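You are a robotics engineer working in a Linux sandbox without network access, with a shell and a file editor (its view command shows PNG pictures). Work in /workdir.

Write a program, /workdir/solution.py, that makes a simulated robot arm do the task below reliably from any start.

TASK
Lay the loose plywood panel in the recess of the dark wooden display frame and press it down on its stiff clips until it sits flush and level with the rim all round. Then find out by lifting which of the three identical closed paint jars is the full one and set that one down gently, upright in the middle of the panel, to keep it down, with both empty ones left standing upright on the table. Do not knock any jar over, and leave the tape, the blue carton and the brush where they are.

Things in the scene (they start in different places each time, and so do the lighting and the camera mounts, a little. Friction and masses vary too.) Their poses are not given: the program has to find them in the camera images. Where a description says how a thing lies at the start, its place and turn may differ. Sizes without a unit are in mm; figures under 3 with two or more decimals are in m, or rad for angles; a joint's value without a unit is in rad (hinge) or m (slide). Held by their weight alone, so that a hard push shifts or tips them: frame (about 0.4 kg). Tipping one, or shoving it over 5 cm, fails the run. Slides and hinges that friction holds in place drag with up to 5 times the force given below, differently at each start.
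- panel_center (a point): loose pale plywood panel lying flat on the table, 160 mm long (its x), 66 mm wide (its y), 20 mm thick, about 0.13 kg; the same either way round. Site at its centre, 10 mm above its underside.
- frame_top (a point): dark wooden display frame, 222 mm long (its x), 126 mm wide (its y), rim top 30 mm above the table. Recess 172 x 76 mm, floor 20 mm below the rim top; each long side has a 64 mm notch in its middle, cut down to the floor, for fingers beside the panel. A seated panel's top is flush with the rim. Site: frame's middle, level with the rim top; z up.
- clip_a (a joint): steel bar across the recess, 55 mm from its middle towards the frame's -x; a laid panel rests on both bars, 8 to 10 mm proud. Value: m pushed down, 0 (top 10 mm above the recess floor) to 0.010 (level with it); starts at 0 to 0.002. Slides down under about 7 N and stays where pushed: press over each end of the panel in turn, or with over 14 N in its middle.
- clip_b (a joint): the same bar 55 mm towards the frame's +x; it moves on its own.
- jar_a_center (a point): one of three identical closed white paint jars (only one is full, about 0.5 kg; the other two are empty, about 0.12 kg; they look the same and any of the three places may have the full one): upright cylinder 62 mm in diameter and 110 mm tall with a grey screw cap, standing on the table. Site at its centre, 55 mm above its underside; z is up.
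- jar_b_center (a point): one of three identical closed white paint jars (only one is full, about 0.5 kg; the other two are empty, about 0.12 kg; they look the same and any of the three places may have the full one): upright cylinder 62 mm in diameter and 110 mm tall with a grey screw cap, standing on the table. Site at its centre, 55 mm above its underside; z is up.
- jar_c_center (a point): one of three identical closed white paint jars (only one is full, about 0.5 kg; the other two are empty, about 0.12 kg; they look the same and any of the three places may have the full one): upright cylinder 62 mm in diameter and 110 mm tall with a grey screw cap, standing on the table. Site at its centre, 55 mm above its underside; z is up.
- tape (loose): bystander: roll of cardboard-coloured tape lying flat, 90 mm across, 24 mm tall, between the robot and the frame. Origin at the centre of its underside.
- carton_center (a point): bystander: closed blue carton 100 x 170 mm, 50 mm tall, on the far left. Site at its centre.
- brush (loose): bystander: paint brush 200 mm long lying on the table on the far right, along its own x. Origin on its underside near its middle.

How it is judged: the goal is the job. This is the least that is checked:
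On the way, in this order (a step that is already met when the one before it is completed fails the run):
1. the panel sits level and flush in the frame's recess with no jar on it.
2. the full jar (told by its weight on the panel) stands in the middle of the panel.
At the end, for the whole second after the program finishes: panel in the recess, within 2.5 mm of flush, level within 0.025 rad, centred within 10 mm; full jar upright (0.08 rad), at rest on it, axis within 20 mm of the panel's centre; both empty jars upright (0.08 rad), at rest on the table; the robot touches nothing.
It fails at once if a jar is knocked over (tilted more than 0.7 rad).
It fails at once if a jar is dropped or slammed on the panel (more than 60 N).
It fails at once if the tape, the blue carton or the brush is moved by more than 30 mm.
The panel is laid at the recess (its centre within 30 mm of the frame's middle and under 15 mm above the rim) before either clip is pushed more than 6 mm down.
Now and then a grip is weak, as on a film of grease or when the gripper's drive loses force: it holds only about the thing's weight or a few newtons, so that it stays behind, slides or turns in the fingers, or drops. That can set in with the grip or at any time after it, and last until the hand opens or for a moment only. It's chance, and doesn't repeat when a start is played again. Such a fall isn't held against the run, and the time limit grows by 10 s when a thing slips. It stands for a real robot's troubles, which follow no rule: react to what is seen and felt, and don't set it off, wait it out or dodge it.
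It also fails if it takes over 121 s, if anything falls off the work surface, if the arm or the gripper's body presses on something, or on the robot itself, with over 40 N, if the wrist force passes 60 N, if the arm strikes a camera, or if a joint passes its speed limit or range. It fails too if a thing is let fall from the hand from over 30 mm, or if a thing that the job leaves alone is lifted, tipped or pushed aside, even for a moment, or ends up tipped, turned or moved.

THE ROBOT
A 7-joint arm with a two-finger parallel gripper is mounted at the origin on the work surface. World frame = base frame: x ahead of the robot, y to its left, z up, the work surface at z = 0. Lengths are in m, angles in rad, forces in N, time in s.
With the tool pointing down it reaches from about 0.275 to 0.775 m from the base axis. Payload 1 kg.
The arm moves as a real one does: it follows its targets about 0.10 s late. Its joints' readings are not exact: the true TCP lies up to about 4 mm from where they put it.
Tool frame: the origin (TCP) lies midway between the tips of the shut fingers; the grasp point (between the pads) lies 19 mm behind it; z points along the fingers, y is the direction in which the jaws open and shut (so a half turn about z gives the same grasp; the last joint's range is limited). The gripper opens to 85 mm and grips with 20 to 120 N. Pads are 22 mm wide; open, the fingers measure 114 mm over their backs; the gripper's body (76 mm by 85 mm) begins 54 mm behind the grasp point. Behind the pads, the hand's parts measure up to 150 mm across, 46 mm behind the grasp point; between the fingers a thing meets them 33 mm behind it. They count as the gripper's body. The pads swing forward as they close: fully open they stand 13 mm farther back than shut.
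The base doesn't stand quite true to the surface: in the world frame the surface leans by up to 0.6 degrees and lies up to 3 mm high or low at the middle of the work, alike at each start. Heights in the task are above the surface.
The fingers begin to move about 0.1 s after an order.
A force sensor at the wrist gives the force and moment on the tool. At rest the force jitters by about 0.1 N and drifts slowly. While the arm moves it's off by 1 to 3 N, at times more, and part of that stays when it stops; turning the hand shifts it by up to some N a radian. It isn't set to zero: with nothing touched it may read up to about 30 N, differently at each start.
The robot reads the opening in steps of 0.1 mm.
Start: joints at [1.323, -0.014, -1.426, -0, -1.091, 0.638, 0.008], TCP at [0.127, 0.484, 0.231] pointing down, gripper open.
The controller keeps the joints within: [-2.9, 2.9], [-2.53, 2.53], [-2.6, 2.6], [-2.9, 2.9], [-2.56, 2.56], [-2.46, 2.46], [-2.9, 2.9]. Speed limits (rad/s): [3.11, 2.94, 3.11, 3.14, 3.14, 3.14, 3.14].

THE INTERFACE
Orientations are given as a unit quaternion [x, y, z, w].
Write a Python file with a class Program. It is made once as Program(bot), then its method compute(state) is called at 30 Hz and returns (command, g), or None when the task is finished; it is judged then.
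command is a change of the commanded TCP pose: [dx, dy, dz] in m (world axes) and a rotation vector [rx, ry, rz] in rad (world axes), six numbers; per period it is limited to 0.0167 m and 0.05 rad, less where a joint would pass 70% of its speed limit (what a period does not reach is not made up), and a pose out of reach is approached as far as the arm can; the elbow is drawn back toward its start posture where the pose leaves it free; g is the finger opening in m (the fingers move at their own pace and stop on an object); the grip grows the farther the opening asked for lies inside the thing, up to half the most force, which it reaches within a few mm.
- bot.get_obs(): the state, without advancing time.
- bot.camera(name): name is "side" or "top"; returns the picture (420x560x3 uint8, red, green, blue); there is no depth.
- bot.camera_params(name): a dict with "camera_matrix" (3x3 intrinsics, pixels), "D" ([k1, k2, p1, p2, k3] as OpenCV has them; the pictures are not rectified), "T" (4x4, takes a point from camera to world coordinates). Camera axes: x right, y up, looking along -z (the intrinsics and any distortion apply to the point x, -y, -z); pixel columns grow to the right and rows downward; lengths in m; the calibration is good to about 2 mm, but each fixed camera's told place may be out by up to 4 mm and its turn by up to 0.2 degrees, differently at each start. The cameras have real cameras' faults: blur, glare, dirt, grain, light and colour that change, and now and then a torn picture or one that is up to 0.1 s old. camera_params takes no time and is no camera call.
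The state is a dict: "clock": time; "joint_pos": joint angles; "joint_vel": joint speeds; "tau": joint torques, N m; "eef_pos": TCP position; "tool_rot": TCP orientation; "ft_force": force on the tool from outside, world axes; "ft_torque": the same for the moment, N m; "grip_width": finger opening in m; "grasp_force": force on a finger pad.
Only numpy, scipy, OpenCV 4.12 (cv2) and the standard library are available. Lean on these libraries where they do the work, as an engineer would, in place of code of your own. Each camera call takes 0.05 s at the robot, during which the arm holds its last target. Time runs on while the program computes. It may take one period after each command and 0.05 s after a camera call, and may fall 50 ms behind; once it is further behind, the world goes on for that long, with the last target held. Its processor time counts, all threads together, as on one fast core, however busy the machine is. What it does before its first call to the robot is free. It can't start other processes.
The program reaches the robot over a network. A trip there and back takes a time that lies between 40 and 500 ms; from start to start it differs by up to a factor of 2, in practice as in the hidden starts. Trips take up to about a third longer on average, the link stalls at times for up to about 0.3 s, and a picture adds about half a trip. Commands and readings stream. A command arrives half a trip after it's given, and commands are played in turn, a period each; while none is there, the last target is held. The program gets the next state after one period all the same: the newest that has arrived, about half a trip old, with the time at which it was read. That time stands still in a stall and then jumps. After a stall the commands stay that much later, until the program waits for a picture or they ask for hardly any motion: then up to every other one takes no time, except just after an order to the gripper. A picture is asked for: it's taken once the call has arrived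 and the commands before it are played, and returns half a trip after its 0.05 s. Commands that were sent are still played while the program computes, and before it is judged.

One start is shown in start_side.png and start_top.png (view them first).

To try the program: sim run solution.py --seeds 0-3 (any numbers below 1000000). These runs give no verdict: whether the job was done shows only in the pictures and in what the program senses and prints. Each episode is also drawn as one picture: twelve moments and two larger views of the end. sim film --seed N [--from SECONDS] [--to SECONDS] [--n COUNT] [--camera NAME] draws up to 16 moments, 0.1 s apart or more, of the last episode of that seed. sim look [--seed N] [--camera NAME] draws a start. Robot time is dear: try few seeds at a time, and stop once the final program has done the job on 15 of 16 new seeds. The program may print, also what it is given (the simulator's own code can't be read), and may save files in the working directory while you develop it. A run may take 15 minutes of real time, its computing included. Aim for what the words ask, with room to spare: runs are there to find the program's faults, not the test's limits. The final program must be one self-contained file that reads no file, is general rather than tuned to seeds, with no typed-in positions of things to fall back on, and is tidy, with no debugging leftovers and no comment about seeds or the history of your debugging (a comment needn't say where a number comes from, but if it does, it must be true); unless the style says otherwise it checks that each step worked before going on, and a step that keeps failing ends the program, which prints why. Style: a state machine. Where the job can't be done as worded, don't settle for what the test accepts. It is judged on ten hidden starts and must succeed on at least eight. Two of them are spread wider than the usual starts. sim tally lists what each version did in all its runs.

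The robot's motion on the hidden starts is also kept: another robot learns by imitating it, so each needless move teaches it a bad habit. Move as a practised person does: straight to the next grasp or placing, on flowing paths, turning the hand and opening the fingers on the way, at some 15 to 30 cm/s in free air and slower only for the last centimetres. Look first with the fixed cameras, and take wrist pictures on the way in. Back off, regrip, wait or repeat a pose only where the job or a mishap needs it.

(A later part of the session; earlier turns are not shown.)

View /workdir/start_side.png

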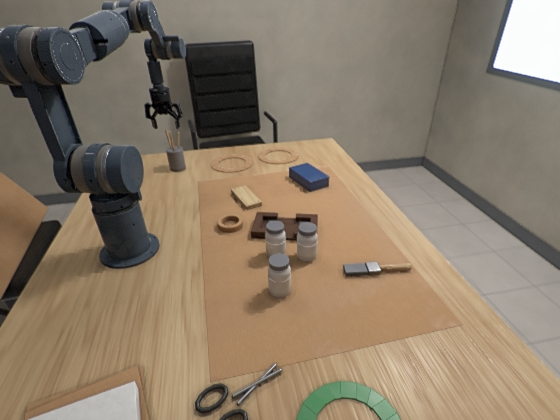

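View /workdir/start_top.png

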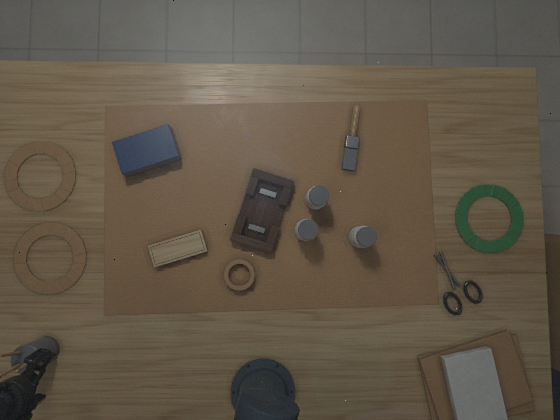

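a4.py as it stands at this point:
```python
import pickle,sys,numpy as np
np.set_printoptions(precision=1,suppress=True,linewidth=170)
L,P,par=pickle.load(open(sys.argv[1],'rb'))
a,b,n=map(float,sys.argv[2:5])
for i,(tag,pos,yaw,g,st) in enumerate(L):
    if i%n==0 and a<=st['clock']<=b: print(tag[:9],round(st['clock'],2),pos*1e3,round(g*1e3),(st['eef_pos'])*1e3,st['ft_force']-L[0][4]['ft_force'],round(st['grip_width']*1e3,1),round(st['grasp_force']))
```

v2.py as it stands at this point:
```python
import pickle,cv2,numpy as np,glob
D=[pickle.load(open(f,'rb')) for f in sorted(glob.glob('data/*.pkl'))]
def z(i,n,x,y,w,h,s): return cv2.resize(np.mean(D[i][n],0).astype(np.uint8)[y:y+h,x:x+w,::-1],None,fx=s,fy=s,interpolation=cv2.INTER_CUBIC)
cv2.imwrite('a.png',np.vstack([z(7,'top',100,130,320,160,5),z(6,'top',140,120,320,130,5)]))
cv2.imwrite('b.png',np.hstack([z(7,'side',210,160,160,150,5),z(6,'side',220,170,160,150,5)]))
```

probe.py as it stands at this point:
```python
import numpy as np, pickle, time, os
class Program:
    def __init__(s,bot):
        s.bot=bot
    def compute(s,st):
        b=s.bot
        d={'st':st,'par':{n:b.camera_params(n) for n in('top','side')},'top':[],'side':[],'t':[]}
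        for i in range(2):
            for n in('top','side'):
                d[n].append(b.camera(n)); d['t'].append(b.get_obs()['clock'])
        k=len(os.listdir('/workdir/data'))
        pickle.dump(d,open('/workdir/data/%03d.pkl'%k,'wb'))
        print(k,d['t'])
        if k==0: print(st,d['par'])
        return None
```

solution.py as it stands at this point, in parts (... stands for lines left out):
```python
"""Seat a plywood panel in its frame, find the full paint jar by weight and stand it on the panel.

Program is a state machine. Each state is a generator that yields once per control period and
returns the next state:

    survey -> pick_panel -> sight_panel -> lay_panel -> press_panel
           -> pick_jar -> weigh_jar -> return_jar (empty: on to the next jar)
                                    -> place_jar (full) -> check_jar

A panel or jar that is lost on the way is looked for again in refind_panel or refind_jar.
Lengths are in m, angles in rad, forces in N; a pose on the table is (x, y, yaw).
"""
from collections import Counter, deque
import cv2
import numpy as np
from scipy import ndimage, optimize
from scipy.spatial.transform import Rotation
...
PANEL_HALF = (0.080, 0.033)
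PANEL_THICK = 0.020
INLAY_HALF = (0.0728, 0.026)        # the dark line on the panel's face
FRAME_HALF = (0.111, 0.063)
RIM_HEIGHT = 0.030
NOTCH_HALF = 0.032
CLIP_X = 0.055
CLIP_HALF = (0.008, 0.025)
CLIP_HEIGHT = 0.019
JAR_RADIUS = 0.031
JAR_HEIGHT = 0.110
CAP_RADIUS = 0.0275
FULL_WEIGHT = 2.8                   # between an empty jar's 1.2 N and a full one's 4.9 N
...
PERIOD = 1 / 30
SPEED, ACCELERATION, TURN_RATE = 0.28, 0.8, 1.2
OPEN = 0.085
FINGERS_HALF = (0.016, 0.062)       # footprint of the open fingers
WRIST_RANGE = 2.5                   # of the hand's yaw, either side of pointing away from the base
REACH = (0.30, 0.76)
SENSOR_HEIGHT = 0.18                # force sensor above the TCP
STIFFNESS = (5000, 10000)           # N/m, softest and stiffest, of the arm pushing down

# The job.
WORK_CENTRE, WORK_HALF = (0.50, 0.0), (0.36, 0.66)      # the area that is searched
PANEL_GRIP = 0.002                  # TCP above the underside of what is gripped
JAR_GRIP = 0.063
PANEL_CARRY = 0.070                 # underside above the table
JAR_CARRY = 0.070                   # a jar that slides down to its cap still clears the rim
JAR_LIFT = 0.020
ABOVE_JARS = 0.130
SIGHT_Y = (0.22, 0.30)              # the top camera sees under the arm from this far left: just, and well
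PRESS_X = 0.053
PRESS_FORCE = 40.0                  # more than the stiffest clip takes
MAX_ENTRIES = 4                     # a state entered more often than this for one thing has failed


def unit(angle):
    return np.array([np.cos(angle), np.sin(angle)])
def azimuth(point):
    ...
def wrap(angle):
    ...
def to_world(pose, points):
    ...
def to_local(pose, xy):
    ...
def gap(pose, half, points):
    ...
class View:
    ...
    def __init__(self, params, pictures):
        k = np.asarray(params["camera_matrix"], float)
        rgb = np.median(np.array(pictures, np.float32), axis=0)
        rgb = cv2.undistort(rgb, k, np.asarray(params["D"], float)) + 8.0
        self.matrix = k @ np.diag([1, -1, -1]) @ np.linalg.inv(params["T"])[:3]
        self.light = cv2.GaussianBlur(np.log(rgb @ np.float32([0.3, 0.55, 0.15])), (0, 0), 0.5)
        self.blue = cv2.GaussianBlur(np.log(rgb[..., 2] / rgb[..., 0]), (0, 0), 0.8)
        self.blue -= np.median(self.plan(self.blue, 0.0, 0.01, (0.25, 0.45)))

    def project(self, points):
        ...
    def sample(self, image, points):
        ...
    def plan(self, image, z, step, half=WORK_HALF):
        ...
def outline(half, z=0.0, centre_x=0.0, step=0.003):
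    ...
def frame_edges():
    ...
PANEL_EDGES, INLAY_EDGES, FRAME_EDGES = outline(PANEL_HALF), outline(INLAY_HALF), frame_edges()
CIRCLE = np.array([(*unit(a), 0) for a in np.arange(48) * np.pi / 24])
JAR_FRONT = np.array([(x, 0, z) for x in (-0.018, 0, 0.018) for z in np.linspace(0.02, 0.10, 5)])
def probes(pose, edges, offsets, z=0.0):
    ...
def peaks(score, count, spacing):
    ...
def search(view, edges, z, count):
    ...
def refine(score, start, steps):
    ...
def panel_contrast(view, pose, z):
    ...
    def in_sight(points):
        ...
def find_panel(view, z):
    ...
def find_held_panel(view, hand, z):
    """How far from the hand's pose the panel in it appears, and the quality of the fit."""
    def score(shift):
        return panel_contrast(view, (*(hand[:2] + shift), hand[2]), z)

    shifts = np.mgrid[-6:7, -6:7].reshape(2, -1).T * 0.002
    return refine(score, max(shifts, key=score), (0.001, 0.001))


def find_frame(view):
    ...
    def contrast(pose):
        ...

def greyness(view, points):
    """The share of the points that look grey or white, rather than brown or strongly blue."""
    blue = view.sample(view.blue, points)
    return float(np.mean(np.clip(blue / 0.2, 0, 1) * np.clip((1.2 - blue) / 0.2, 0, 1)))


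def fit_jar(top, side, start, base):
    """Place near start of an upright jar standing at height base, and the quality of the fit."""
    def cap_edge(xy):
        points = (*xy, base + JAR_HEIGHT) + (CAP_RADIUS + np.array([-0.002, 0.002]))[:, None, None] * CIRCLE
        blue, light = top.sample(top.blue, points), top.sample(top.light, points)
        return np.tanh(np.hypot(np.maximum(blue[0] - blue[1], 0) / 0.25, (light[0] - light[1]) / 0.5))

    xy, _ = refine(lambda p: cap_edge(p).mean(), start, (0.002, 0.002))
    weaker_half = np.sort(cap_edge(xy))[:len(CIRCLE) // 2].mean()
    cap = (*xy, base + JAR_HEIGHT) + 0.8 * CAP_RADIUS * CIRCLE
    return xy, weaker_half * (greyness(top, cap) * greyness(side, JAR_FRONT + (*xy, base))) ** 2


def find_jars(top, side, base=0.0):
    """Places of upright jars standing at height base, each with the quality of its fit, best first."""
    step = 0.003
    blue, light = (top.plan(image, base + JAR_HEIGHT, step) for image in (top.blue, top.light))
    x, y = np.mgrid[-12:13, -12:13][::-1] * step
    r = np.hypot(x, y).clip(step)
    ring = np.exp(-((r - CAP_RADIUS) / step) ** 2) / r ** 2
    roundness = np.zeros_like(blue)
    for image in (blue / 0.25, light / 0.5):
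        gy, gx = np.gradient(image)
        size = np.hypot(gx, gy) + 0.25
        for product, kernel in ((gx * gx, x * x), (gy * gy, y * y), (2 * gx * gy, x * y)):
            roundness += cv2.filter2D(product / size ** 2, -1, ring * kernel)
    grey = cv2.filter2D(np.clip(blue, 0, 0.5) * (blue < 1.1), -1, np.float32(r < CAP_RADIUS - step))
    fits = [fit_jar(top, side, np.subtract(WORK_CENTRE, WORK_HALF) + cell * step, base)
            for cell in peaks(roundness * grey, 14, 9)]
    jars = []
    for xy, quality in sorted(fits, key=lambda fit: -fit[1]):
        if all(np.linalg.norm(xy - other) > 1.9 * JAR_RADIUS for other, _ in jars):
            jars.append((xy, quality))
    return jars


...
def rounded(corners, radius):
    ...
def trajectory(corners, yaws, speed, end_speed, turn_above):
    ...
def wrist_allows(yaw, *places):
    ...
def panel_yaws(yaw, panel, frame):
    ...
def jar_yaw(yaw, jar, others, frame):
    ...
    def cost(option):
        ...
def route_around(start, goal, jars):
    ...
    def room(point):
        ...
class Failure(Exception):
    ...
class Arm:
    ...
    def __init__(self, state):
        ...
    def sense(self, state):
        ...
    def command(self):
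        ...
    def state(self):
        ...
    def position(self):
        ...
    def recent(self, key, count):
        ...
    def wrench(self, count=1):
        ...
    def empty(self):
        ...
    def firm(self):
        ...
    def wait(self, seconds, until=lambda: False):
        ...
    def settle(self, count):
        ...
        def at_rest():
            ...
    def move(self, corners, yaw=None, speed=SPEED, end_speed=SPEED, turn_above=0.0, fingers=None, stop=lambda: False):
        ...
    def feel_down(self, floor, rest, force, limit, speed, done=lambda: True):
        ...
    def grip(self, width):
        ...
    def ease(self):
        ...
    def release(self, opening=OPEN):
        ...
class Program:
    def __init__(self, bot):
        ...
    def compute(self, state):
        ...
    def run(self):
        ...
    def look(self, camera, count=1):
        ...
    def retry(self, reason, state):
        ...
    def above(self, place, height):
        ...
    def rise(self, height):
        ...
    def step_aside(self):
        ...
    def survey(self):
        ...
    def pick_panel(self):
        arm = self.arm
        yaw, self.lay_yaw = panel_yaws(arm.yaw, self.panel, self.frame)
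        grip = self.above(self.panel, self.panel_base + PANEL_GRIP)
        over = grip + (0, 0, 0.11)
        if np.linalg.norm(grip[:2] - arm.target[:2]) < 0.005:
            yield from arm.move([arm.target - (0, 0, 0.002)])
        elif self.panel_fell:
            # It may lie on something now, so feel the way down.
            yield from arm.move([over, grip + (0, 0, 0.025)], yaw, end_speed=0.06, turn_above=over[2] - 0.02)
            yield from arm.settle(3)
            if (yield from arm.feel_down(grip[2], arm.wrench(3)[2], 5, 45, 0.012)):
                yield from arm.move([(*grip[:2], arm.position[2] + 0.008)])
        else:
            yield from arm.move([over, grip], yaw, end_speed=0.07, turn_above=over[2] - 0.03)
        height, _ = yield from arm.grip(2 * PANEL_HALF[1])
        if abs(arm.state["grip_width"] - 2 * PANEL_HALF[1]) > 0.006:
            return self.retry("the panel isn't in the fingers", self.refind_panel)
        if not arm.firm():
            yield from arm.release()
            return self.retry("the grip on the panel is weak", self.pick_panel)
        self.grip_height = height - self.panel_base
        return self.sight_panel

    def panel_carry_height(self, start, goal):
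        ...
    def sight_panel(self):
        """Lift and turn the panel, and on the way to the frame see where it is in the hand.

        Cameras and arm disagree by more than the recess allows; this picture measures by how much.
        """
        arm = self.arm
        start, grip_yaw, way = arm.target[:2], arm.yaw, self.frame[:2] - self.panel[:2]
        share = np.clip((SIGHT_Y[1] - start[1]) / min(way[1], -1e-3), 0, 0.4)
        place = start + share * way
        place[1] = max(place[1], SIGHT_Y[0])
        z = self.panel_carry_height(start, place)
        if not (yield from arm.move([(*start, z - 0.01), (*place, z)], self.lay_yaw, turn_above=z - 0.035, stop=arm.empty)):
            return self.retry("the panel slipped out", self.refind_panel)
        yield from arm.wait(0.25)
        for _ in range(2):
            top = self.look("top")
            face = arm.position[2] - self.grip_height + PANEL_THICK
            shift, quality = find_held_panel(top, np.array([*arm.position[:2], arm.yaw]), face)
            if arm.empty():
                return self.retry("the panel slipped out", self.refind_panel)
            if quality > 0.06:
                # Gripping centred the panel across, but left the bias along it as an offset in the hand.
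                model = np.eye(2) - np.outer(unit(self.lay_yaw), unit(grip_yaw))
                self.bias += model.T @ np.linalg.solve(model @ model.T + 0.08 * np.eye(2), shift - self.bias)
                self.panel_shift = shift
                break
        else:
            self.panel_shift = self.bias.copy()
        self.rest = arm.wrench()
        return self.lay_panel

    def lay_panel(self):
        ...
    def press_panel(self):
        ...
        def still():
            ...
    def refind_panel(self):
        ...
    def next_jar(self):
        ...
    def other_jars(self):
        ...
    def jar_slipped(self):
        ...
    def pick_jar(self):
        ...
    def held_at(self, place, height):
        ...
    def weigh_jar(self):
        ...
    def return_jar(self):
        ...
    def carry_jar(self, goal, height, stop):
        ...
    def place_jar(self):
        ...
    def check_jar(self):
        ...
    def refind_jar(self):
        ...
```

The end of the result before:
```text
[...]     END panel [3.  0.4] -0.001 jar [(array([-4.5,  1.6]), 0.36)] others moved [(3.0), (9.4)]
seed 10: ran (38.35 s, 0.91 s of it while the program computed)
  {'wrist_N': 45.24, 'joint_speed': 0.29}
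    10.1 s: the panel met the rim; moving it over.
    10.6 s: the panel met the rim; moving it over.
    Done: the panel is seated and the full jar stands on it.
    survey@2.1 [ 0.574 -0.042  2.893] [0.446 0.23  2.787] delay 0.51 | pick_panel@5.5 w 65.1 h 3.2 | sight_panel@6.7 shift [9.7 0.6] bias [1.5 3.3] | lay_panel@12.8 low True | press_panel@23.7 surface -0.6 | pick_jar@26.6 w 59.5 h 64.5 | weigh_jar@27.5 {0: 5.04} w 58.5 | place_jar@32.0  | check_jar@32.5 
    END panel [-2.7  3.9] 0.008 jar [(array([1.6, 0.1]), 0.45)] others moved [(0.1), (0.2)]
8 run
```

```bash
cd /workdir; ls log; cat > a5.py <<'E'
import pickle,glob,sys
from solution import *
np.set_printoptions(precision=1,suppress=True,linewidth=170)
ims=[]
for f in sorted(glob.glob('log/r_*'))[-16:]:
    L,P,par=pickle.load(open(f,'rb'))
    n,im,st,_=[p for p in P if p[3]=='sight_panel'][-1]
    yaw=[l[2] for l in L if l[0]=='sight_panel'][-1]
    v=View(par['top'],[im]);e=st['eef_pos'];z=e[2]-.0032+.02
    sh,q=find_held_panel(v,np.array([*e[:2],yaw]),z)
    c=v.project(e).astype(int)
    crop=cv2.resize(im[c[1]-50:c[1]+50,c[0]-50:c[0]+50,::-1],None,fx=4,fy=4,interpolation=cv2.INTER_CUBIC)
    for u in ((v.project(to_world((*(e[:2]+sh),yaw),PANEL_EDGES[0]+(0,0,z)))-c+50.5)*4).astype(int): cv2.circle(crop,tuple(map(int,u)),0,(0,255,0),1)
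    cv2.putText(crop,f'{f[6:13]} {e[:2]*100} {sh*1e3} {q:.2f}',(2,15),0,.45,(255,255,255))
    ims.append(crop)
while len(ims)%4: ims.append(ims[0]*0)
cv2.imwrite('a.png',np.vstack([np.hstack(ims[i:i+4]) for i in range(0,len(ims),4)]))
E
python3 a5.py; python3 a4.py log/r_508_028.pkl 5.0 6.6 2;  python3 a4.py log/r_508_028.pkl 17 18.6 2
```

View /workdir/a.png

```text
e1_4602.pkl
e1_4794.pkl
r_478_070.pkl
r_508_028.pkl
r_530_054.pkl
r_542_096.pkl
r_562_084.pkl
r_574_042.pkl
r_620_006.pkl
r_658_092.pkl
pick_pane 5.04 [565.6 270.9   2. ] 65 [566.2 270.9   3.2] [-0.1  0.1 -0.1] 85.0 0
pick_pane 5.12 [565.6 270.9   3. ] 64 [566.2 271.1   3.2] [ 0.1 -0.3 -0.1] 79.5 0
pick_pane 5.18 [565.6 270.9   4. ] 63 [566.2 271.3   3.2] [-0.2  0.  -0.3] 70.5 0
pick_pane 5.24 [565.6 270.9   5. ] 61 [566.3 271.5   3.4] [-0.9 -1.5  9.3] 65.4 21
pick_pane 5.32 [565.6 270.9   5.5] 51 [566.3 271.5   3.4] [-1.7 -1.5 14.7] 65.4 22
pick_pane 5.38 [565.6 270.9   5.5] 51 [566.3 271.5   3.4] [-1.7 -1.4 14.3] 65.4 22
sight_pan 5.44 [565.6 270.9   6.2] 51 [566.3 271.5   3.5] [-5.6 -3.  31.2] 64.9 43
sight_pan 5.51 [565.6 270.9   9.4] 51 [566.3 271.5   3.7] [-6.6 -3.5 33.2] 64.5 58
sight_pan 5.58 [565.6 270.9  16.4] 51 [566.3 271.5   3.7] [-4.1 -2.2 27.4] 64.5 59
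sight_pan 5.65 [565.6 270.9  26.8] 51 [566.1 271.4   3.4] [ 0.7  0.5 -1.1] 64.2 70
sight_pan 5.71 [565.6 270.9  36. ] 51 [565.8 271.3   3.4] [ 0.1  0.4 -1.1] 65.5 19
sight_pan 5.78 [565.6 270.9  41.6] 51 [565.1 270.9   3.2] [ 0.6 -0.2 -0.3] 65.8 5
sight_pan 5.85 [565.6 270.9  44.6] 51 [563.6 270.2   3.8] [ 0.3  0.2 -1.6] 65.8 4
sight_pan 5.92 [565.6 270.9  46.7] 51 [561.6 269.2   8.8] [-1.5  0.4 -1.9] 65.8 3
sight_pan 5.98 [565.6 270.9  48.6] 51 [562.1 269.4  19.4] [-1.1  0.2 -0.8] 61.6 0
sight_pan 6.05 [565.6 270.9  50.1] 51 [564.7 270.7  32.4] [-0.8 -0.9  1.2] 52.1 0
sight_pan 6.11 [565.6 270.9  50.7] 51 [567.  271.9  41.5] [ 0.7 -0.5  1.9] 51.0 0
refind_pa 6.17 [565.6 270.9  50.7] 85 [568.2 272.4  47.2] [-0.3 -1.2  0.8] 51.0 0
refind_pa 6.24 [565.6 270.9  50.7] 85 [567.7 272.2  49.2] [-1.   0.4  0.3] 51.0 0
refind_pa 6.31 [565.6 270.9  50.7] 85 [566.9 271.8  50. ] [-0.8  0.5 -0.5] 51.0 0
refind_pa 6.38 [565.6 270.9  50.7] 85 [566.5 271.6  50.9] [-0.2  0.2 -0.9] 51.0 0
refind_pa 6.45 [565.6 270.9  51.4] 85 [566.4 271.6  51.7] [ 0.  -0.3  0. ] 51.0 0
refind_pa 6.52 [565.6 270.9  54.6] 85 [566.4 271.5  51.9] [-0.3 -0.3 -0.1] 56.9 0
refind_pa 6.58 [565.6 270.9  61.6] 85 [566.2 271.5  51.9] [ 0.1 -0.1 -0.2] 65.2 0
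pick_pane 17.06 [562.2 269.8   2. ] 65 [562.3 270.1   2.3] [ 0.  -0.1 -0.1] 84.9 0
pick_pane 17.12 [562.2 269.8   2. ] 65 [562.3 270.1   2.3] [ 0.2 -0.2 -0.2] 84.9 0
pick_pane 17.19 [562.2 269.8   3. ] 64 [562.3 270.1   2.3] [ 0.  -0.   0.1] 79.5 0
pick_pane 17.25 [562.2 269.8   4. ] 63 [562.4 270.1   2.3] [-0.2  0.   0. ] 71.6 0
pick_pane 17.32 [562.2 269.8   5. ] 61 [562.5 270.2   2.5] [-0.  -2.4 16.8] 65.4 23
pick_pane 17.38 [562.2 269.8   5.5] 51 [562.5 270.2   2.5] [-0.8 -1.7 14.4] 65.4 23
pick_pane 17.45 [562.2 269.8   5.5] 51 [562.5 270.2   2.5] [-0.6 -1.6 14.2] 65.4 23
sight_pan 17.52 [562.2 269.8   6.2] 51 [562.5 270.2   2.7] [-4.1 -2.7 30.2] 64.9 44
sight_pan 17.58 [562.2 269.8   9.4] 51 [562.5 270.2   2.8] [-2.9 -2.1 21.7] 64.5 60
sight_pan 17.65 [562.2 269.8  16.4] 51 [562.5 270.2   2.9] [-0.9 -1.4 18.1] 64.5 61
sight_pan 17.72 [562.2 269.8  26.7] 51 [562.3 270.1   2.6] [0.2 0.1 0.4] 64.3 69
sight_pan 17.78 [562.2 269.8  35.6] 51 [561.9 269.9   2.6] [ 0.1  0.4 -1.1] 65.5 20
sight_pan 17.85 [562.2 269.8  40.9] 51 [561.4 269.7   2.5] [0.4 0.8 0.3] 65.7 11
sight_pan 17.92 [562.2 269.8  43.8] 51 [559.8 268.9   3.4] [ 0.   0.4 -2.4] 65.7 11
sight_pan 17.99 [562.2 269.8  45.9] 51 [558.3 268.2   9.6] [ 0.5 -0.2 -2.2] 65.7 7
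sight_pan 18.06 [562.2 269.8  47.7] 51 [559.1 268.6  20.5] [-0.6  0.  -0.9] 60.2 0
sight_pan 18.12 [562.2 269.8  49.2] 51 [561.7 269.9  33.1] [-0.7 -0.8  0.4] 51.6 0
sight_pan 18.19 [562.2 269.8  49.9] 51 [564.1 271.1  42.6] [ 1.7 -1.4  0.6] 51.0 0
refind_pa 18.26 [562.2 269.8  49.9] 85 [564.8 271.4  47.3] [ 1.3  1.1 -0.4] 51.0 0
refind_pa 18.32 [562.2 269.8  49.9] 85 [564.3 271.2  48.8] [0.8 1.  1.2] 51.0 0
refind_pa 18.38 [562.2 269.8  49.9] 85 [563.5 270.8  49.6] [-0.2 -0.2  0.2] 51.0 0
refind_pa 18.45 [562.2 269.8  49.9] 85 [563.1 270.6  50.5] [ 0.   0.5 -0.2] 51.0 0
refind_pa 18.52 [562.2 269.8  50.5] 85 [563.1 270.6  51.4] [0.7 0.2 0.3] 51.0 0
refind_pa 18.59 [562.2 269.8  53.8] 85 [563.  270.7  51.5] [ 0.3 -0.1 -0.1] 56.9 0
```

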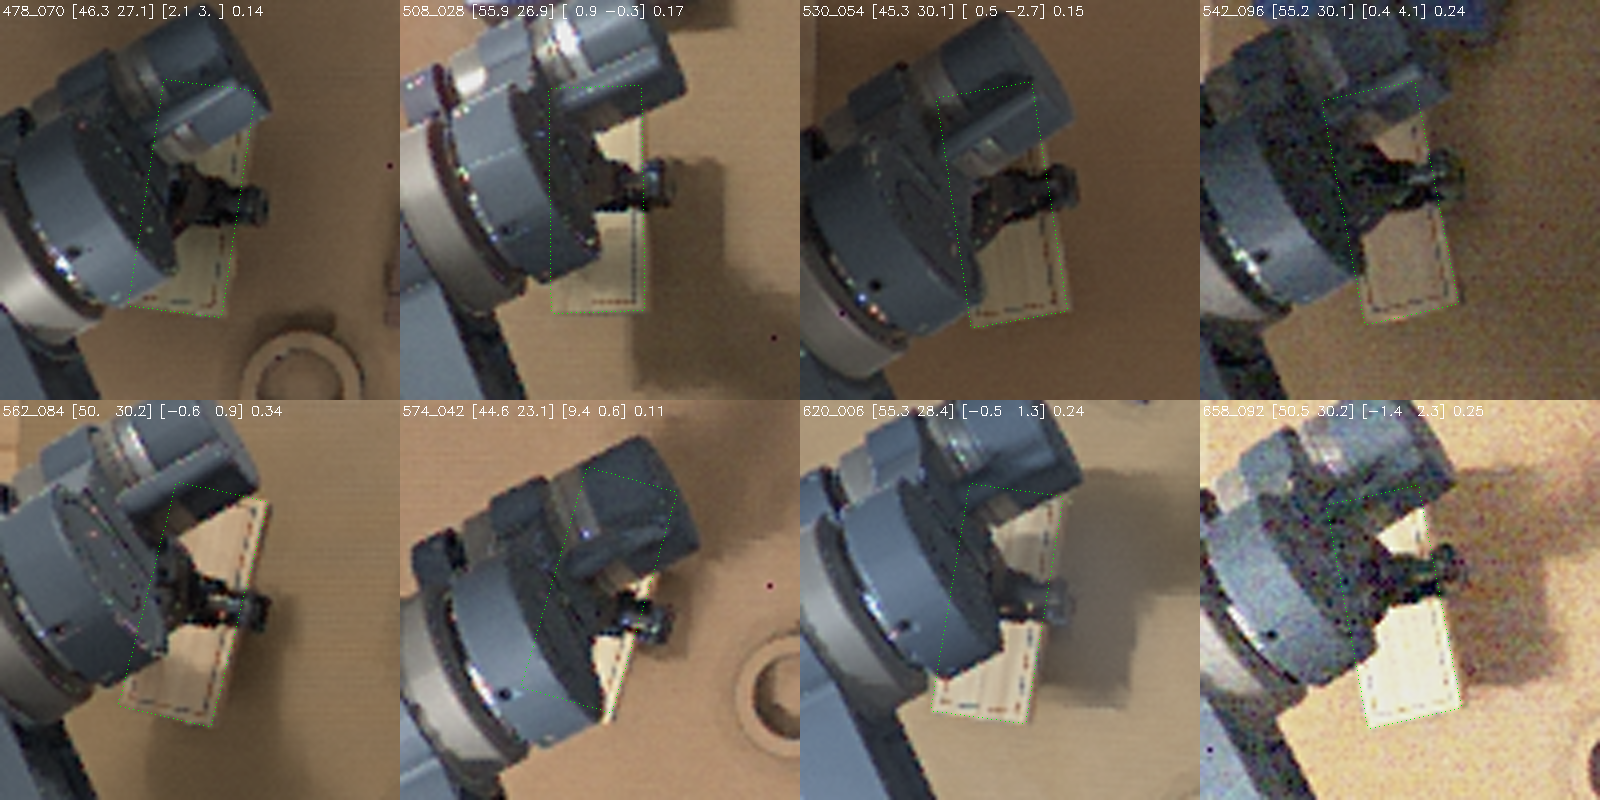

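```bash
cd /workdir; cat > a6.py <<'E'
import pickle,glob,sys
from solution import *
np.set_printoptions(precision=1,suppress=True,linewidth=170)
rows=[]
for f in ['log/r_658_092.pkl','log/r_508_028.pkl']:
  L,P,par=pickle.load(open(f,'rb'));ims=[]
  for tag in('survey','end'):
    T=[p[1] for p in P if p[3]==tag and p[0]=='top'];S=[p[1] for p in P if p[3]==tag and p[0]=='side']
    top,side=View(par['top'],T),View(par['side'],S)
    J=find_jars(top,side)[:4];print([(xy*1e3,round(float(q),2)) for xy,q in J])
    im=cv2.resize(np.median(T,0).astype(np.uint8)[...,::-1],None,fx=5,fy=5,interpolation=cv2.INTER_CUBIC)
    for xy,_ in J:
        for u in ((top.project((*xy,.11)+CAP_RADIUS*CIRCLE)+.5)*5).astype(int): cv2.circle(im,tuple(map(int,u)),1,(0,255,0),1)
    ims.append(im[680:1280,1450:2250])
  rows.append(np.hstack(ims))
cv2.imwrite('a.png',np.vstack(rows))
E
python3 a6.py; python3 a4.py log/r_658_092.pkl 29.7 31.3 2
```

View /workdir/a.png

```text
[(array([ 536.6, -309.1]), 0.44), (array([ 379. , -292.5]), 0.42), (array([ 527., -131.]), 0.2), (array([136.5, 580.3]), 0.08)]
[(array([ 536.1, -128.7]), 0.46), (array([ 535.2, -306.4]), 0.45), (array([663.7,  97. ]), 0.29), (array([242. , 446.4]), 0.14)]
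[(array([ 571.4, -402.2]), 0.55), (array([ 514.8, -292.4]), 0.52), (array([ 657.5, -163.4]), 0.28), (array([142.1, 600.9]), 0.12)]
[(array([ 515. , -290.5]), 0.53), (array([509.6,  31.9]), 0.44), (array([ 657.5, -162.4]), 0.27), (array([732.1, 227.6]), 0.06)]
pick_jar 29.76 [ 536.8 -311.3   62.5] 61 [ 537.4 -310.4   65.1] [-1.3 -1.1  0.3] 84.9 0
pick_jar 29.83 [ 536.8 -311.3   62.5] 61 [ 537.4 -310.3   64. ] [-1.2 -1.   0.1] 84.9 0
pick_jar 29.89 [ 536.8 -311.3   62.5] 61 [ 537.5 -310.4   64. ] [-1.2 -0.7 -0.1] 84.9 0
pick_jar 29.96 [ 536.8 -311.3   62.5] 61 [ 537.6 -310.5   64. ] [-1.3 -1.2 -0.2] 84.9 0
pick_jar 30.03 [ 536.8 -311.3   63. ] 60 [ 537.6 -310.5   64. ] [-0.9 -0.9 -0.2] 80.5 0
pick_jar 30.1 [ 536.8 -311.3   64. ] 59 [ 537.6 -310.6   63.9] [-1.1 -1.  -0.1] 71.6 0
pick_jar 30.17 [ 536.8 -311.3   65. ] 58 [ 537.6 -310.8   63.8] [-0.5 -1.3  0. ] 62.4 0
pick_jar 30.23 [ 536.8 -311.3   66. ] 57 [ 537.6 -310.9   63.8] [-1.3  1.9 12.2] 61.2 10
pick_jar 30.3 [ 536.8 -311.3   66. ] 47 [ 537.6 -310.9   63.9] [-1.4  1.9 12.7] 61.2 10
pick_jar 30.37 [ 536.8 -311.3   66. ] 47 [ 537.7 -310.9   63.9] [-3.1  3.8 25.1] 60.6 22
pick_jar 30.43 [ 536.8 -311.3   66. ] 47 [ 537.7 -310.9   64.1] [-4.5  4.5 33.2] 60.0 35
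weigh_jar 30.5 [ 536.8 -311.3   67.7] 47 [ 537.7 -310.9   64.5] [-4.3  5.  29.8] 59.0 58
weigh_jar 30.57 [ 536.8 -311.3   72.3] 47 [ 537.7 -310.9   64.5] [-4.4  4.5 25.9] 58.9 58
weigh_jar 30.63 [ 536.8 -311.3   77.5] 47 [ 537.7 -310.9   64.5] [-3.9  4.3 26. ] 58.9 58
weigh_jar 30.7 [ 536.8 -311.3   82.2] 47 [ 537.7 -310.9   64.5] [-4.1  4.4 25.9] 58.9 58
weigh_jar 30.76 [ 536.8 -311.3   83.9] 47 [ 537.7 -310.9   64.5] [-2.8  3.8 24.4] 58.9 59
weigh_jar 30.83 [ 536.8 -311.3   83.9] 47 [ 537.5 -310.9   64.8] [ 0.3 -1.6  0.4] 58.6 64
weigh_jar 30.89 [ 536.8 -311.3   83.9] 47 [ 535.8 -310.    65.8] [-0.9 -1.  -2.2] 58.6 64
weigh_jar 30.96 [ 536.8 -311.3   83.9] 47 [ 534.  -309.1   69.7] [-1.1 -1.1 -1.7] 58.6 64
weigh_jar 31.03 [ 536.8 -311.3   83.9] 47 [ 535.4 -310.    76.8] [-0.9 -0.3 -2.1] 58.6 64
weigh_jar 31.1 [ 536.8 -311.3   83.9] 47 [ 537.2 -311.1   81.7] [-0.2 -1.2 -0. ] 58.6 64
weigh_jar 31.17 [ 536.8 -311.3   83.9] 47 [ 537.7 -311.4   83.7] [-1.2 -1.  -1.3] 58.6 64
weigh_jar 31.23 [ 536.8 -311.3   83.9] 47 [ 537.4 -311.2   83.9] [-1.  -0.8 -1.4] 58.6 64
weigh_jar 31.29 [ 536.8 -311.3   83.9] 47 [ 537.1 -311.1   83.9] [-1.2 -1.  -1.7] 58.6 64
```

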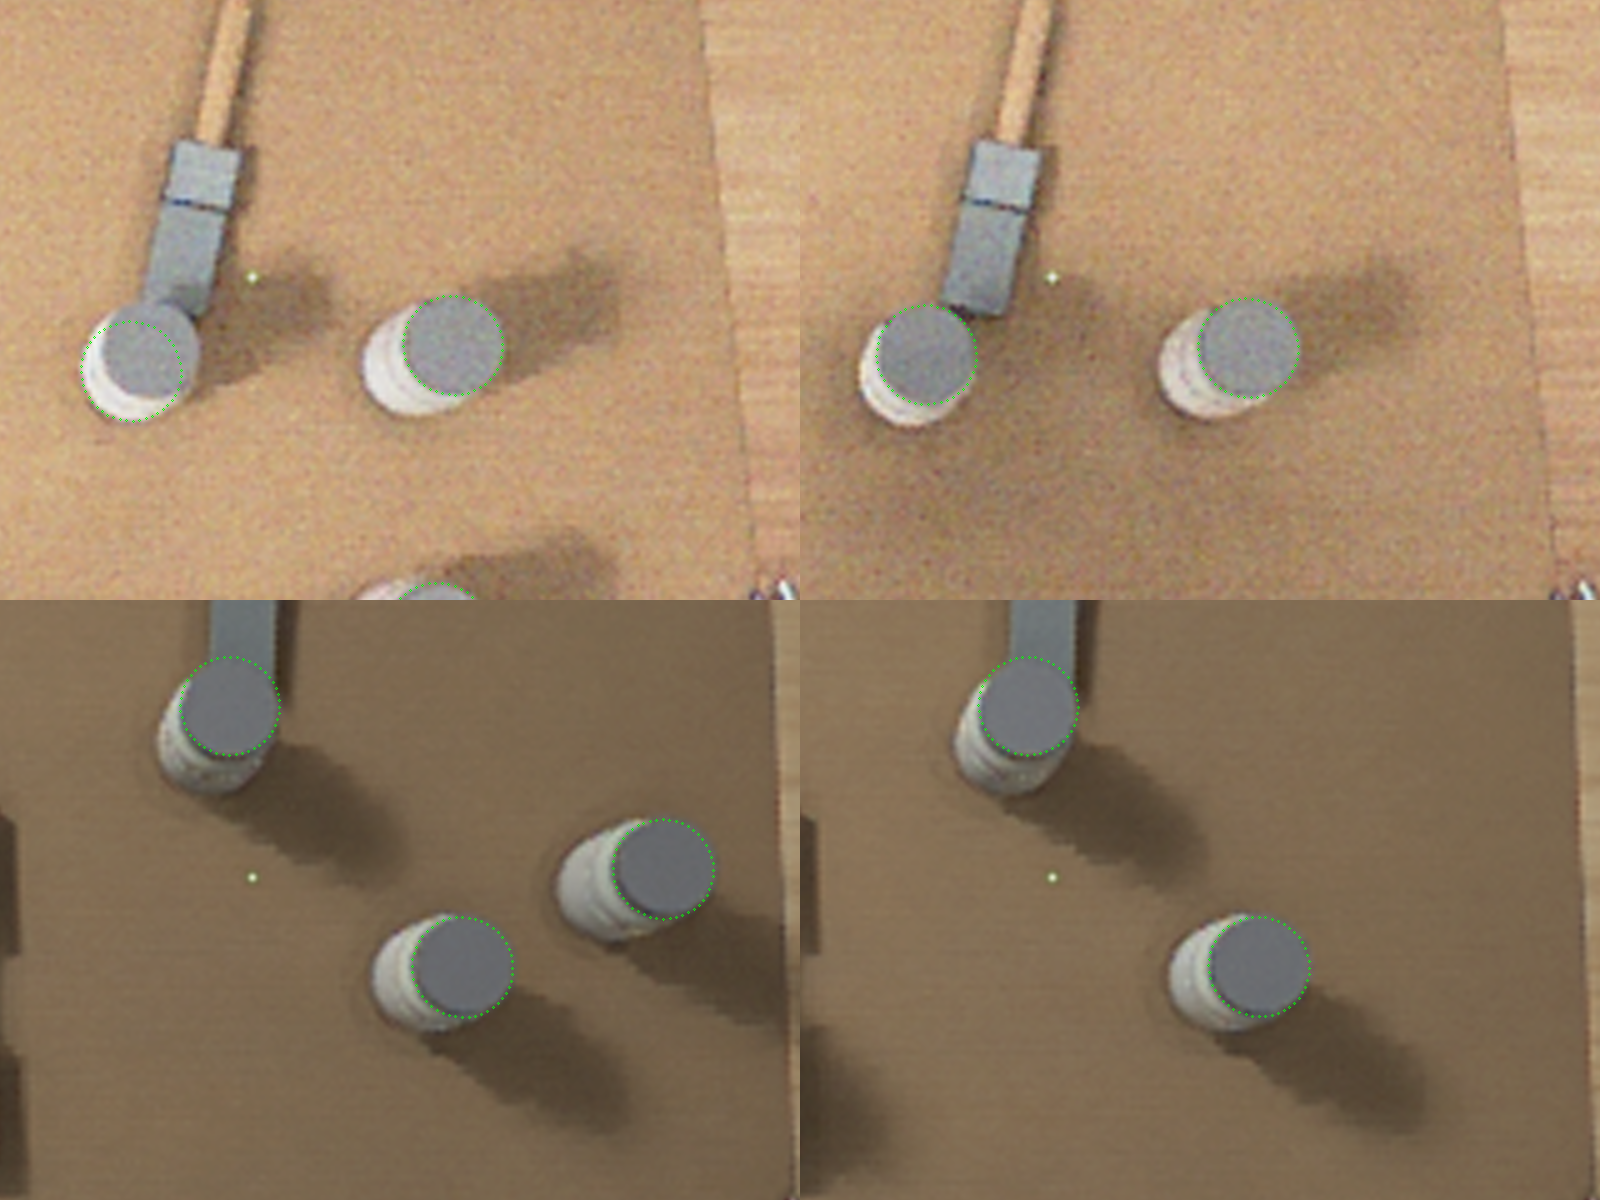

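```bash
cd /workdir; python3 - <<'E'
s=open('solution.py').read()
def rep(a,b):
    global s
    assert s.count(a)==1,(s.count(a),a)
    s=s.replace(a,b)
a=s.index("def fit_jar");b=s.index("def find_jars")
s=s[:a]+'''def fit_jar(top, side, start, base):
    """Place near start of an upright jar standing at height base, and the quality of the fit.

    The cap is bluer than the table and darker than the jar, whose foot shows on the camera's side.
    """
    facing = CIRCLE[:, :2] @ unit(azimuth(top.position[:2] - start))

    def steps(places, normals, radius, z):
        ring = (0, 0, base + z) + (radius + np.array([-0.002, 0.002]))[:, None, None, None] * normals
        points = ring + np.pad(np.atleast_2d(places), ((0, 0), (0, 1)))[:, None]
        return [np.subtract(*top.sample(image, points)) for image in (top.blue, top.light)]

    def cap_edge(places):
        bluer, brighter = steps(places, CIRCLE, CAP_RADIUS, JAR_HEIGHT)
        brighter = np.where(facing > 0.3, brighter.clip(max=0), brighter)
        return np.tanh(np.hypot(bluer.clip(0) / 0.25, brighter / 0.5))

    def score(places):
        bluer, _ = steps(places, CIRCLE[facing > 0.3], JAR_RADIUS, 0.005)
        return cap_edge(places).mean(axis=1) + 0.4 * np.tanh(bluer / 0.25).mean(axis=1)

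    grid = start + np.mgrid[-6:7, -6:7].reshape(2, -1).T * 0.003
    xy, _ = refine(lambda place: score(place)[0], grid[score(grid).argmax()], (0.0015, 0.0015))
    weaker_half = np.sort(cap_edge(xy)[0])[:len(CIRCLE) // 2].mean()
    cap = (*xy, base + JAR_HEIGHT) + 0.8 * CAP_RADIUS * CIRCLE
    grey = greyness(top, cap) * greyness(side, JAR_FRONT + (*xy, base))
    return xy, score(xy)[0] * np.sqrt(weaker_half) * grey ** 2


'''+s[b:]
rep('''        self.matrix = k @''','''        self.position = np.asarray(params["T"])[:3, 3]
        self.matrix = k @''')
rep("(0.50, 0.0), (0.36, 0.66)","(0.55, 0.0), (0.36, 0.66)")
rep('''    def score(shift):
        return panel_contrast(view, (*(hand[:2] + shift), hand[2]), z)
''','''    def score(shift):
        return panel_contrast(view, (*(hand[:2] + shift), hand[2]), z) - 300 * shift @ shift
''')
rep('''    """How far from the hand's pose the panel in it appears, and the quality of the fit."""''',
'''    """How far from the hand's pose the panel in it appears, and the quality of the fit.

    Where the arm hides too much to tell, the smaller shift wins.
    """''')
rep("SIGHT_Y = (0.22, 0.30)              # the top camera sees under the arm from this far left: just, and well\n",
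    "SIGHT_Y = (0.22, 0.30)              # the top camera sees a held panel from this far left: just, and well\n"
    "SIGHT_X = 0.52                      # short of that, only from this far out\n")
rep("""        place[1] = max(place[1], SIGHT_Y[0])
""","""        if place[1] < SIGHT_Y[1] - 0.02:
            place = np.maximum(place, (SIGHT_X, SIGHT_Y[0]))
""")
open('solution.py','w').write(s)
E
sed -i "s/k=len(os.listdir('\/workdir\/data'))/k=int(b.camera_params('top')['T'][0,3]*1e7)/; s/for i in range(2)/for i in range(3)/; s/for n in('top','side'):$/for n in(('top','side') if i==0 else ('top',)):/" probe.py; sim run probe.py --seeds 100-123 >/dev/null; ls data | wc -l
cat > t2.py <<'E'
import pickle,glob,time
from solution import *
np.set_printoptions(precision=3,suppress=True,linewidth=170)
ims=[]
for i,fn in enumerate(sorted(glob.glob('data/*.pkl'))):
    d=pickle.load(open(fn,'rb'));t=time.process_time()
    top=View(d['par']['top'],d['top']);side=View(d['par']['side'],d['side'][:1])
    p=find_panel(top,.02);f=find_frame(top);j=find_jars(top,side);t=time.process_time()-t
    J=np.array([x for x,_ in j[:3]])
    dev=0
    for im in d['top']:
        j1=find_jars(View(d['par']['top'],[im]),side)[:3];dev=max(dev,max(min(np.linalg.norm(a-b) for b,_ in j1) for a in J))
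    loc=abs(to_local(f[0],J));k=np.linalg.norm((loc-FRAME_HALF).clip(0),axis=1).argmin()
    print(i,p[0],round(p[1],2),f[0],round(f[1],2),np.array([q for _,q in j[:4]]).round(2),'dev %.1f t %.2f'%(dev*1e3,t),'near',loc[k],'jj %.3f rmax %.3f'%(min(np.linalg.norm(J[a]-J[a-1]) for a in range(3)),np.linalg.norm(J,axis=1).max()),[ (None if r is None else len(r)) for r in [route_around(J[a],f[0][:2],np.delete(J,a,0)) for a in range(3)]])
    im=cv2.resize(np.median(d['top'],0).astype(np.uint8)[...,::-1],None,fx=4,fy=4,interpolation=cv2.INTER_CUBIC)
    for xy in J:
        for u in ((top.project((*xy,.11)+CAP_RADIUS*CIRCLE)+.5)*4).astype(int): cv2.circle(im,tuple(map(int,u)),0,(0,255,0),1)
    for xy in J:
        c=(top.project(np.array((*xy,.07)))*4).astype(int);ims.append(im[c[1]-66:c[1]+66,c[0]-66:c[0]+66])
while len(ims)%12: ims.append(ims[0]*0)
cv2.imwrite('a.png',np.vstack([np.hstack(ims[i:i+12]) for i in range(0,len(ims),12)]))
E
python3 t2.py
```

View /workdir/a.png

```text
40
0 [0.479 0.423 2.018] 0.64 [ 0.668 -0.043  2.805] 0.33 [0.72 0.68 0.66 0.04] dev 0.0 t 0.61 near [0.054 0.161] jj 0.264 rmax 0.699 [0, 1, 0]
1 [0.509 0.245 0.267] 0.8 [0.598 0.084 2.852] 0.35 [0.68 0.61 0.57 0.11] dev 0.2 t 0.61 near [0.163 0.268] jj 0.189 rmax 0.712 [0, 0, 0]
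2 [0.462 0.27  2.745] 0.77 [0.478 0.071 3.031] 0.27 [0.68 0.68 0.58 0.02] dev 0.0 t 0.58 near [0.027 0.123] jj 0.124 rmax 0.644 [0, 1, 1]
3 [0.46  0.393 3.088] 0.71 [0.5   0.067 0.314] 0.37 [0.62 0.61 0.59 0.03] dev 0.0 t 0.59 near [0.084 0.166] jj 0.164 rmax 0.657 [0, 0, 1]
4 [0.566 0.271 1.329] 0.77 [0.507 0.028 0.056] 0.3 [0.57 0.56 0.3  0.1 ] dev 0.2 t 0.57 near [0.138 0.2  ] jj 0.124 rmax 0.699 [None, 0, 0]
5 [0.552 0.328 2.609] 0.68 [ 0.541 -0.095  0.226] 0.32 [0.61 0.56 0.53 0.05] dev 0.6 t 0.59 near [0.159 0.13 ] jj 0.200 rmax 0.707 [0, 0, 0]
6 [0.553 0.284 0.479] 0.67 [ 0.619 -0.007  2.99 ] 0.4 [0.56 0.54 0.51 0.06] dev 0.0 t 0.60 near [0.116 0.177] jj 0.128 rmax 0.659 [0, 1, 1]
7 [0.475 0.39  0.693] 0.7 [0.562 0.083 2.949] 0.31 [0.68 0.61 0.51 0.09] dev 0.0 t 0.57 near [0.1   0.262] jj 0.160 rmax 0.692 [0, 1, 0]
8 [0.453 0.301 1.666] 0.72 [0.53  0.054 0.202] 0.38 [0.58 0.54 0.4  0.04] dev 0.1 t 0.59 near [0.038 0.209] jj 0.141 rmax 0.589 [None, 0, 0]
9 [0.458 0.364 0.747] 0.57 [0.657 0.092 0.194] 0.38 [0.51 0.49 0.46 0.1 ] dev 0.2 t 0.59 near [0.162 0.207] jj 0.159 rmax 0.620 [1, 1, 0]
10 [0.446 0.23  2.788] 0.77 [ 0.574 -0.041  2.894] 0.31 [0.63 0.55 0.52 0.09] dev 0.1 t 0.60 near [0.11  0.235] jj 0.107 rmax 0.690 [0, 0, 1]
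11 [0.606 0.344 1.012] 0.78 [0.47  0.165 2.912] 0.35 [0.53 0.52 0.47 0.04] dev 0.1 t 0.60 near [0.258 0.25 ] jj 0.122 rmax 0.678 [0, 0, 0]
12 [0.539 0.335 2.31 ] 0.5 [0.549 0.08  2.811] 0.28 [0.49 0.48 0.32 0.05] dev 0.3 t 0.58 near [0.019 0.199] jj 0.166 rmax 0.638 [0, 1, 1]
13 [0.523 0.334 3.067] 0.72 [ 0.574  0.096 -0.02 ] 0.33 [0.58 0.56 0.55 0.12] dev 0.4 t 0.59 near [0.007 0.216] jj 0.091 rmax 0.622 [1, 1, 0]
14 [0.553 0.277 1.025] 0.73 [ 0.541 -0.073  0.255] 0.3 [0.47 0.42 0.41 0.07] dev 0.1 t 0.59 near [0.176 0.107] jj 0.099 rmax 0.655 [0, 0, 1]
15 [0.475 0.191 2.04 ] 0.75 [ 0.542 -0.021  2.823] 0.39 [0.46 0.42 0.4  0.06] dev 0.2 t 0.57 near [0.113 0.17 ] jj 0.090 rmax 0.634 [1, 0, 0]
16 [0.476 0.252 0.851] 0.64 [ 0.493 -0.052  0.224] 0.28 [0.49 0.41 0.26 0.03] dev 0.4 t 0.59 near [0.144 0.122] jj 0.145 rmax 0.676 [0, 0, 0]
17 [0.489 0.237 1.529] 0.73 [0.596 0.056 0.011] 0.3 [0.52 0.5  0.43 0.07] dev 0.4 t 0.60 near [0.061 0.181] jj 0.099 rmax 0.647 [1, 0, 1]
18 [0.466 0.303 1.857] 0.76 [0.589 0.002 0.163] 0.43 [0.61 0.58 0.51 0.03] dev 0.1 t 0.58 near [0.028 0.188] jj 0.109 rmax 0.671 [0, 0, 0]
19 [0.499 0.202 2.291] 0.6 [ 0.547 -0.084  2.938] 0.27 [0.68 0.6  0.36 0.04] dev 0.2 t 0.58 near [0.044 0.125] jj 0.120 rmax 0.708 [1, 0, 0]
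20 [0.465 0.352 0.635] 0.73 [0.612 0.032 2.805] 0.31 [0.63 0.59 0.46 0.03] dev 0.2 t 0.58 near [0.143 0.219] jj 0.156 rmax 0.711 [0, 0, 0]
21 [0.523 0.364 3.075] 0.72 [ 0.551  0.066 -0.016] 0.39 [0.57 0.56 0.5  0.11] dev 0.1 t 0.58 near [0.018 0.198] jj 0.154 rmax 0.642 [0, 1, 1]
22 [0.452 0.257 2.142] 0.74 [0.519 0.028 3.002] 0.32 [0.56 0.45 0.41 0.06] dev 0.2 t 0.58 near [0.074 0.127] jj 0.242 rmax 0.700 [0, 0, 0]
23 [0.508 0.313 1.559] 0.66 [0.535 0.085 0.075] 0.35 [0.68 0.61 0.53 0.06] dev 0.1 t 0.58 near [0.01  0.275] jj 0.120 rmax 0.611 [0, 1, 0]
24 [0.599 0.36  0.592] 0.71 [0.578 0.073 0.054] 0.28 [0.68 0.66 0.53 0.08] dev 0.3 t 0.59 near [0.233 0.294] jj 0.129 rmax 0.663 [0, 1, 0]
25 [0.393 0.419 1.063] 0.71 [ 0.612  0.092 -0.003] 0.35 [0.49 0.46 0.45 0.06] dev 0.3 t 0.60 near [0.015 0.184] jj 0.132 rmax 0.633 [1, 0, 1]
26 [0.475 0.224 1.922] 0.6 [0.637 0.014 2.943] 0.27 [0.58 0.53 0.52 0.09] dev 0.1 t 0.60 near [0.004 0.14 ] jj 0.185 rmax 0.663 [0, 1, 0]
27 [0.487 0.23  1.484] 0.72 [ 0.493 -0.021  2.951] 0.35 [0.57 0.53 0.47 0.02] dev 0.1 t 0.61 near [0.088 0.182] jj 0.143 rmax 0.698 [0, None, 0]
28 [0.439 0.392 2.652] 0.63 [0.471 0.094 3.024] 0.34 [0.51 0.5  0.43 0.08] dev 0.4 t 0.60 near [0.073 0.183] jj 0.106 rmax 0.591 [0, 1, 1]
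29 [0.457 0.255 0.502] 0.7 [ 0.619 -0.008  2.925] 0.26 [0.46 0.46 0.22 0.1 ] dev 0.7 t 0.63 near [0.169 0.221] jj 0.134 rmax 0.581 [0, None, 0]
30 [0.388 0.445 1.434] 0.65 [ 0.599 -0.015  0.253] 0.45 [0.63 0.55 0.51 0.04] dev 0.1 t 0.61 near [0.147 0.116] jj 0.140 rmax 0.619 [0, None, 1]
31 [0.565 0.393 2.499] 0.54 [0.508 0.091 0.105] 0.32 [0.53 0.52 0.37 0.09] dev 1.3 t 0.60 near [0.08  0.174] jj 0.207 rmax 0.660 [1, 0, 0]
32 [0.459 0.36  1.038] 0.76 [0.523 0.021 0.208] 0.32 [0.49 0.44 0.43 0.03] dev 0.5 t 0.60 near [0.114 0.122] jj 0.219 rmax 0.672 [0, 0, 0]
33 [0.48  0.443 3.   ] 0.64 [ 0.527 -0.039  0.03 ] 0.36 [0.47 0.45 0.43 0.02] dev 0.3 t 0.59 near [0.15 0.18] jj 0.096 rmax 0.673 [0, 0, 0]
34 [0.555 0.305 0.388] 0.74 [ 0.63  -0.048  2.821] 0.33 [0.66 0.63 0.54 0.1 ] dev 0.3 t 0.62 near [0.085 0.132] jj 0.179 rmax 0.714 [0, 0, 1]
35 [0.499 0.271 2.676] 0.68 [0.556 0.104 2.877] 0.33 [0.48 0.46 0.44 0.09] dev 2.3 t 0.62 near [0.087 0.227] jj 0.097 rmax 0.650 [None, 0, 1]
36 [0.622 0.241 2.511] 0.6 [ 0.663 -0.004  3.003] 0.43 [0.6  0.59 0.53 0.08] dev 0.1 t 0.62 near [0.017 0.141] jj 0.109 rmax 0.642 [0, 1, 1]
37 [0.388 0.312 2.566] 0.69 [0.492 0.003 0.145] 0.33 [0.45 0.39 0.31 0.09] dev 0.1 t 0.61 near [0.05  0.139] jj 0.152 rmax 0.703 [0, 1, None]
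38 [0.569 0.3   1.566] 0.61 [0.61  0.044 0.316] 0.23 [0.46 0.32 0.27 0.06] dev 0.1 t 0.60 near [0.161 0.144] jj 0.099 rmax 0.666 [0, 1, 1]
39 [0.535 0.349 1.31 ] 0.72 [0.538 0.085 0.107] 0.33 [0.62 0.5  0.49 0.05] dev 1.3 t 0.60 near [0.102 0.209] jj 0.150 rmax 0.671 [0, 0, 0]
```

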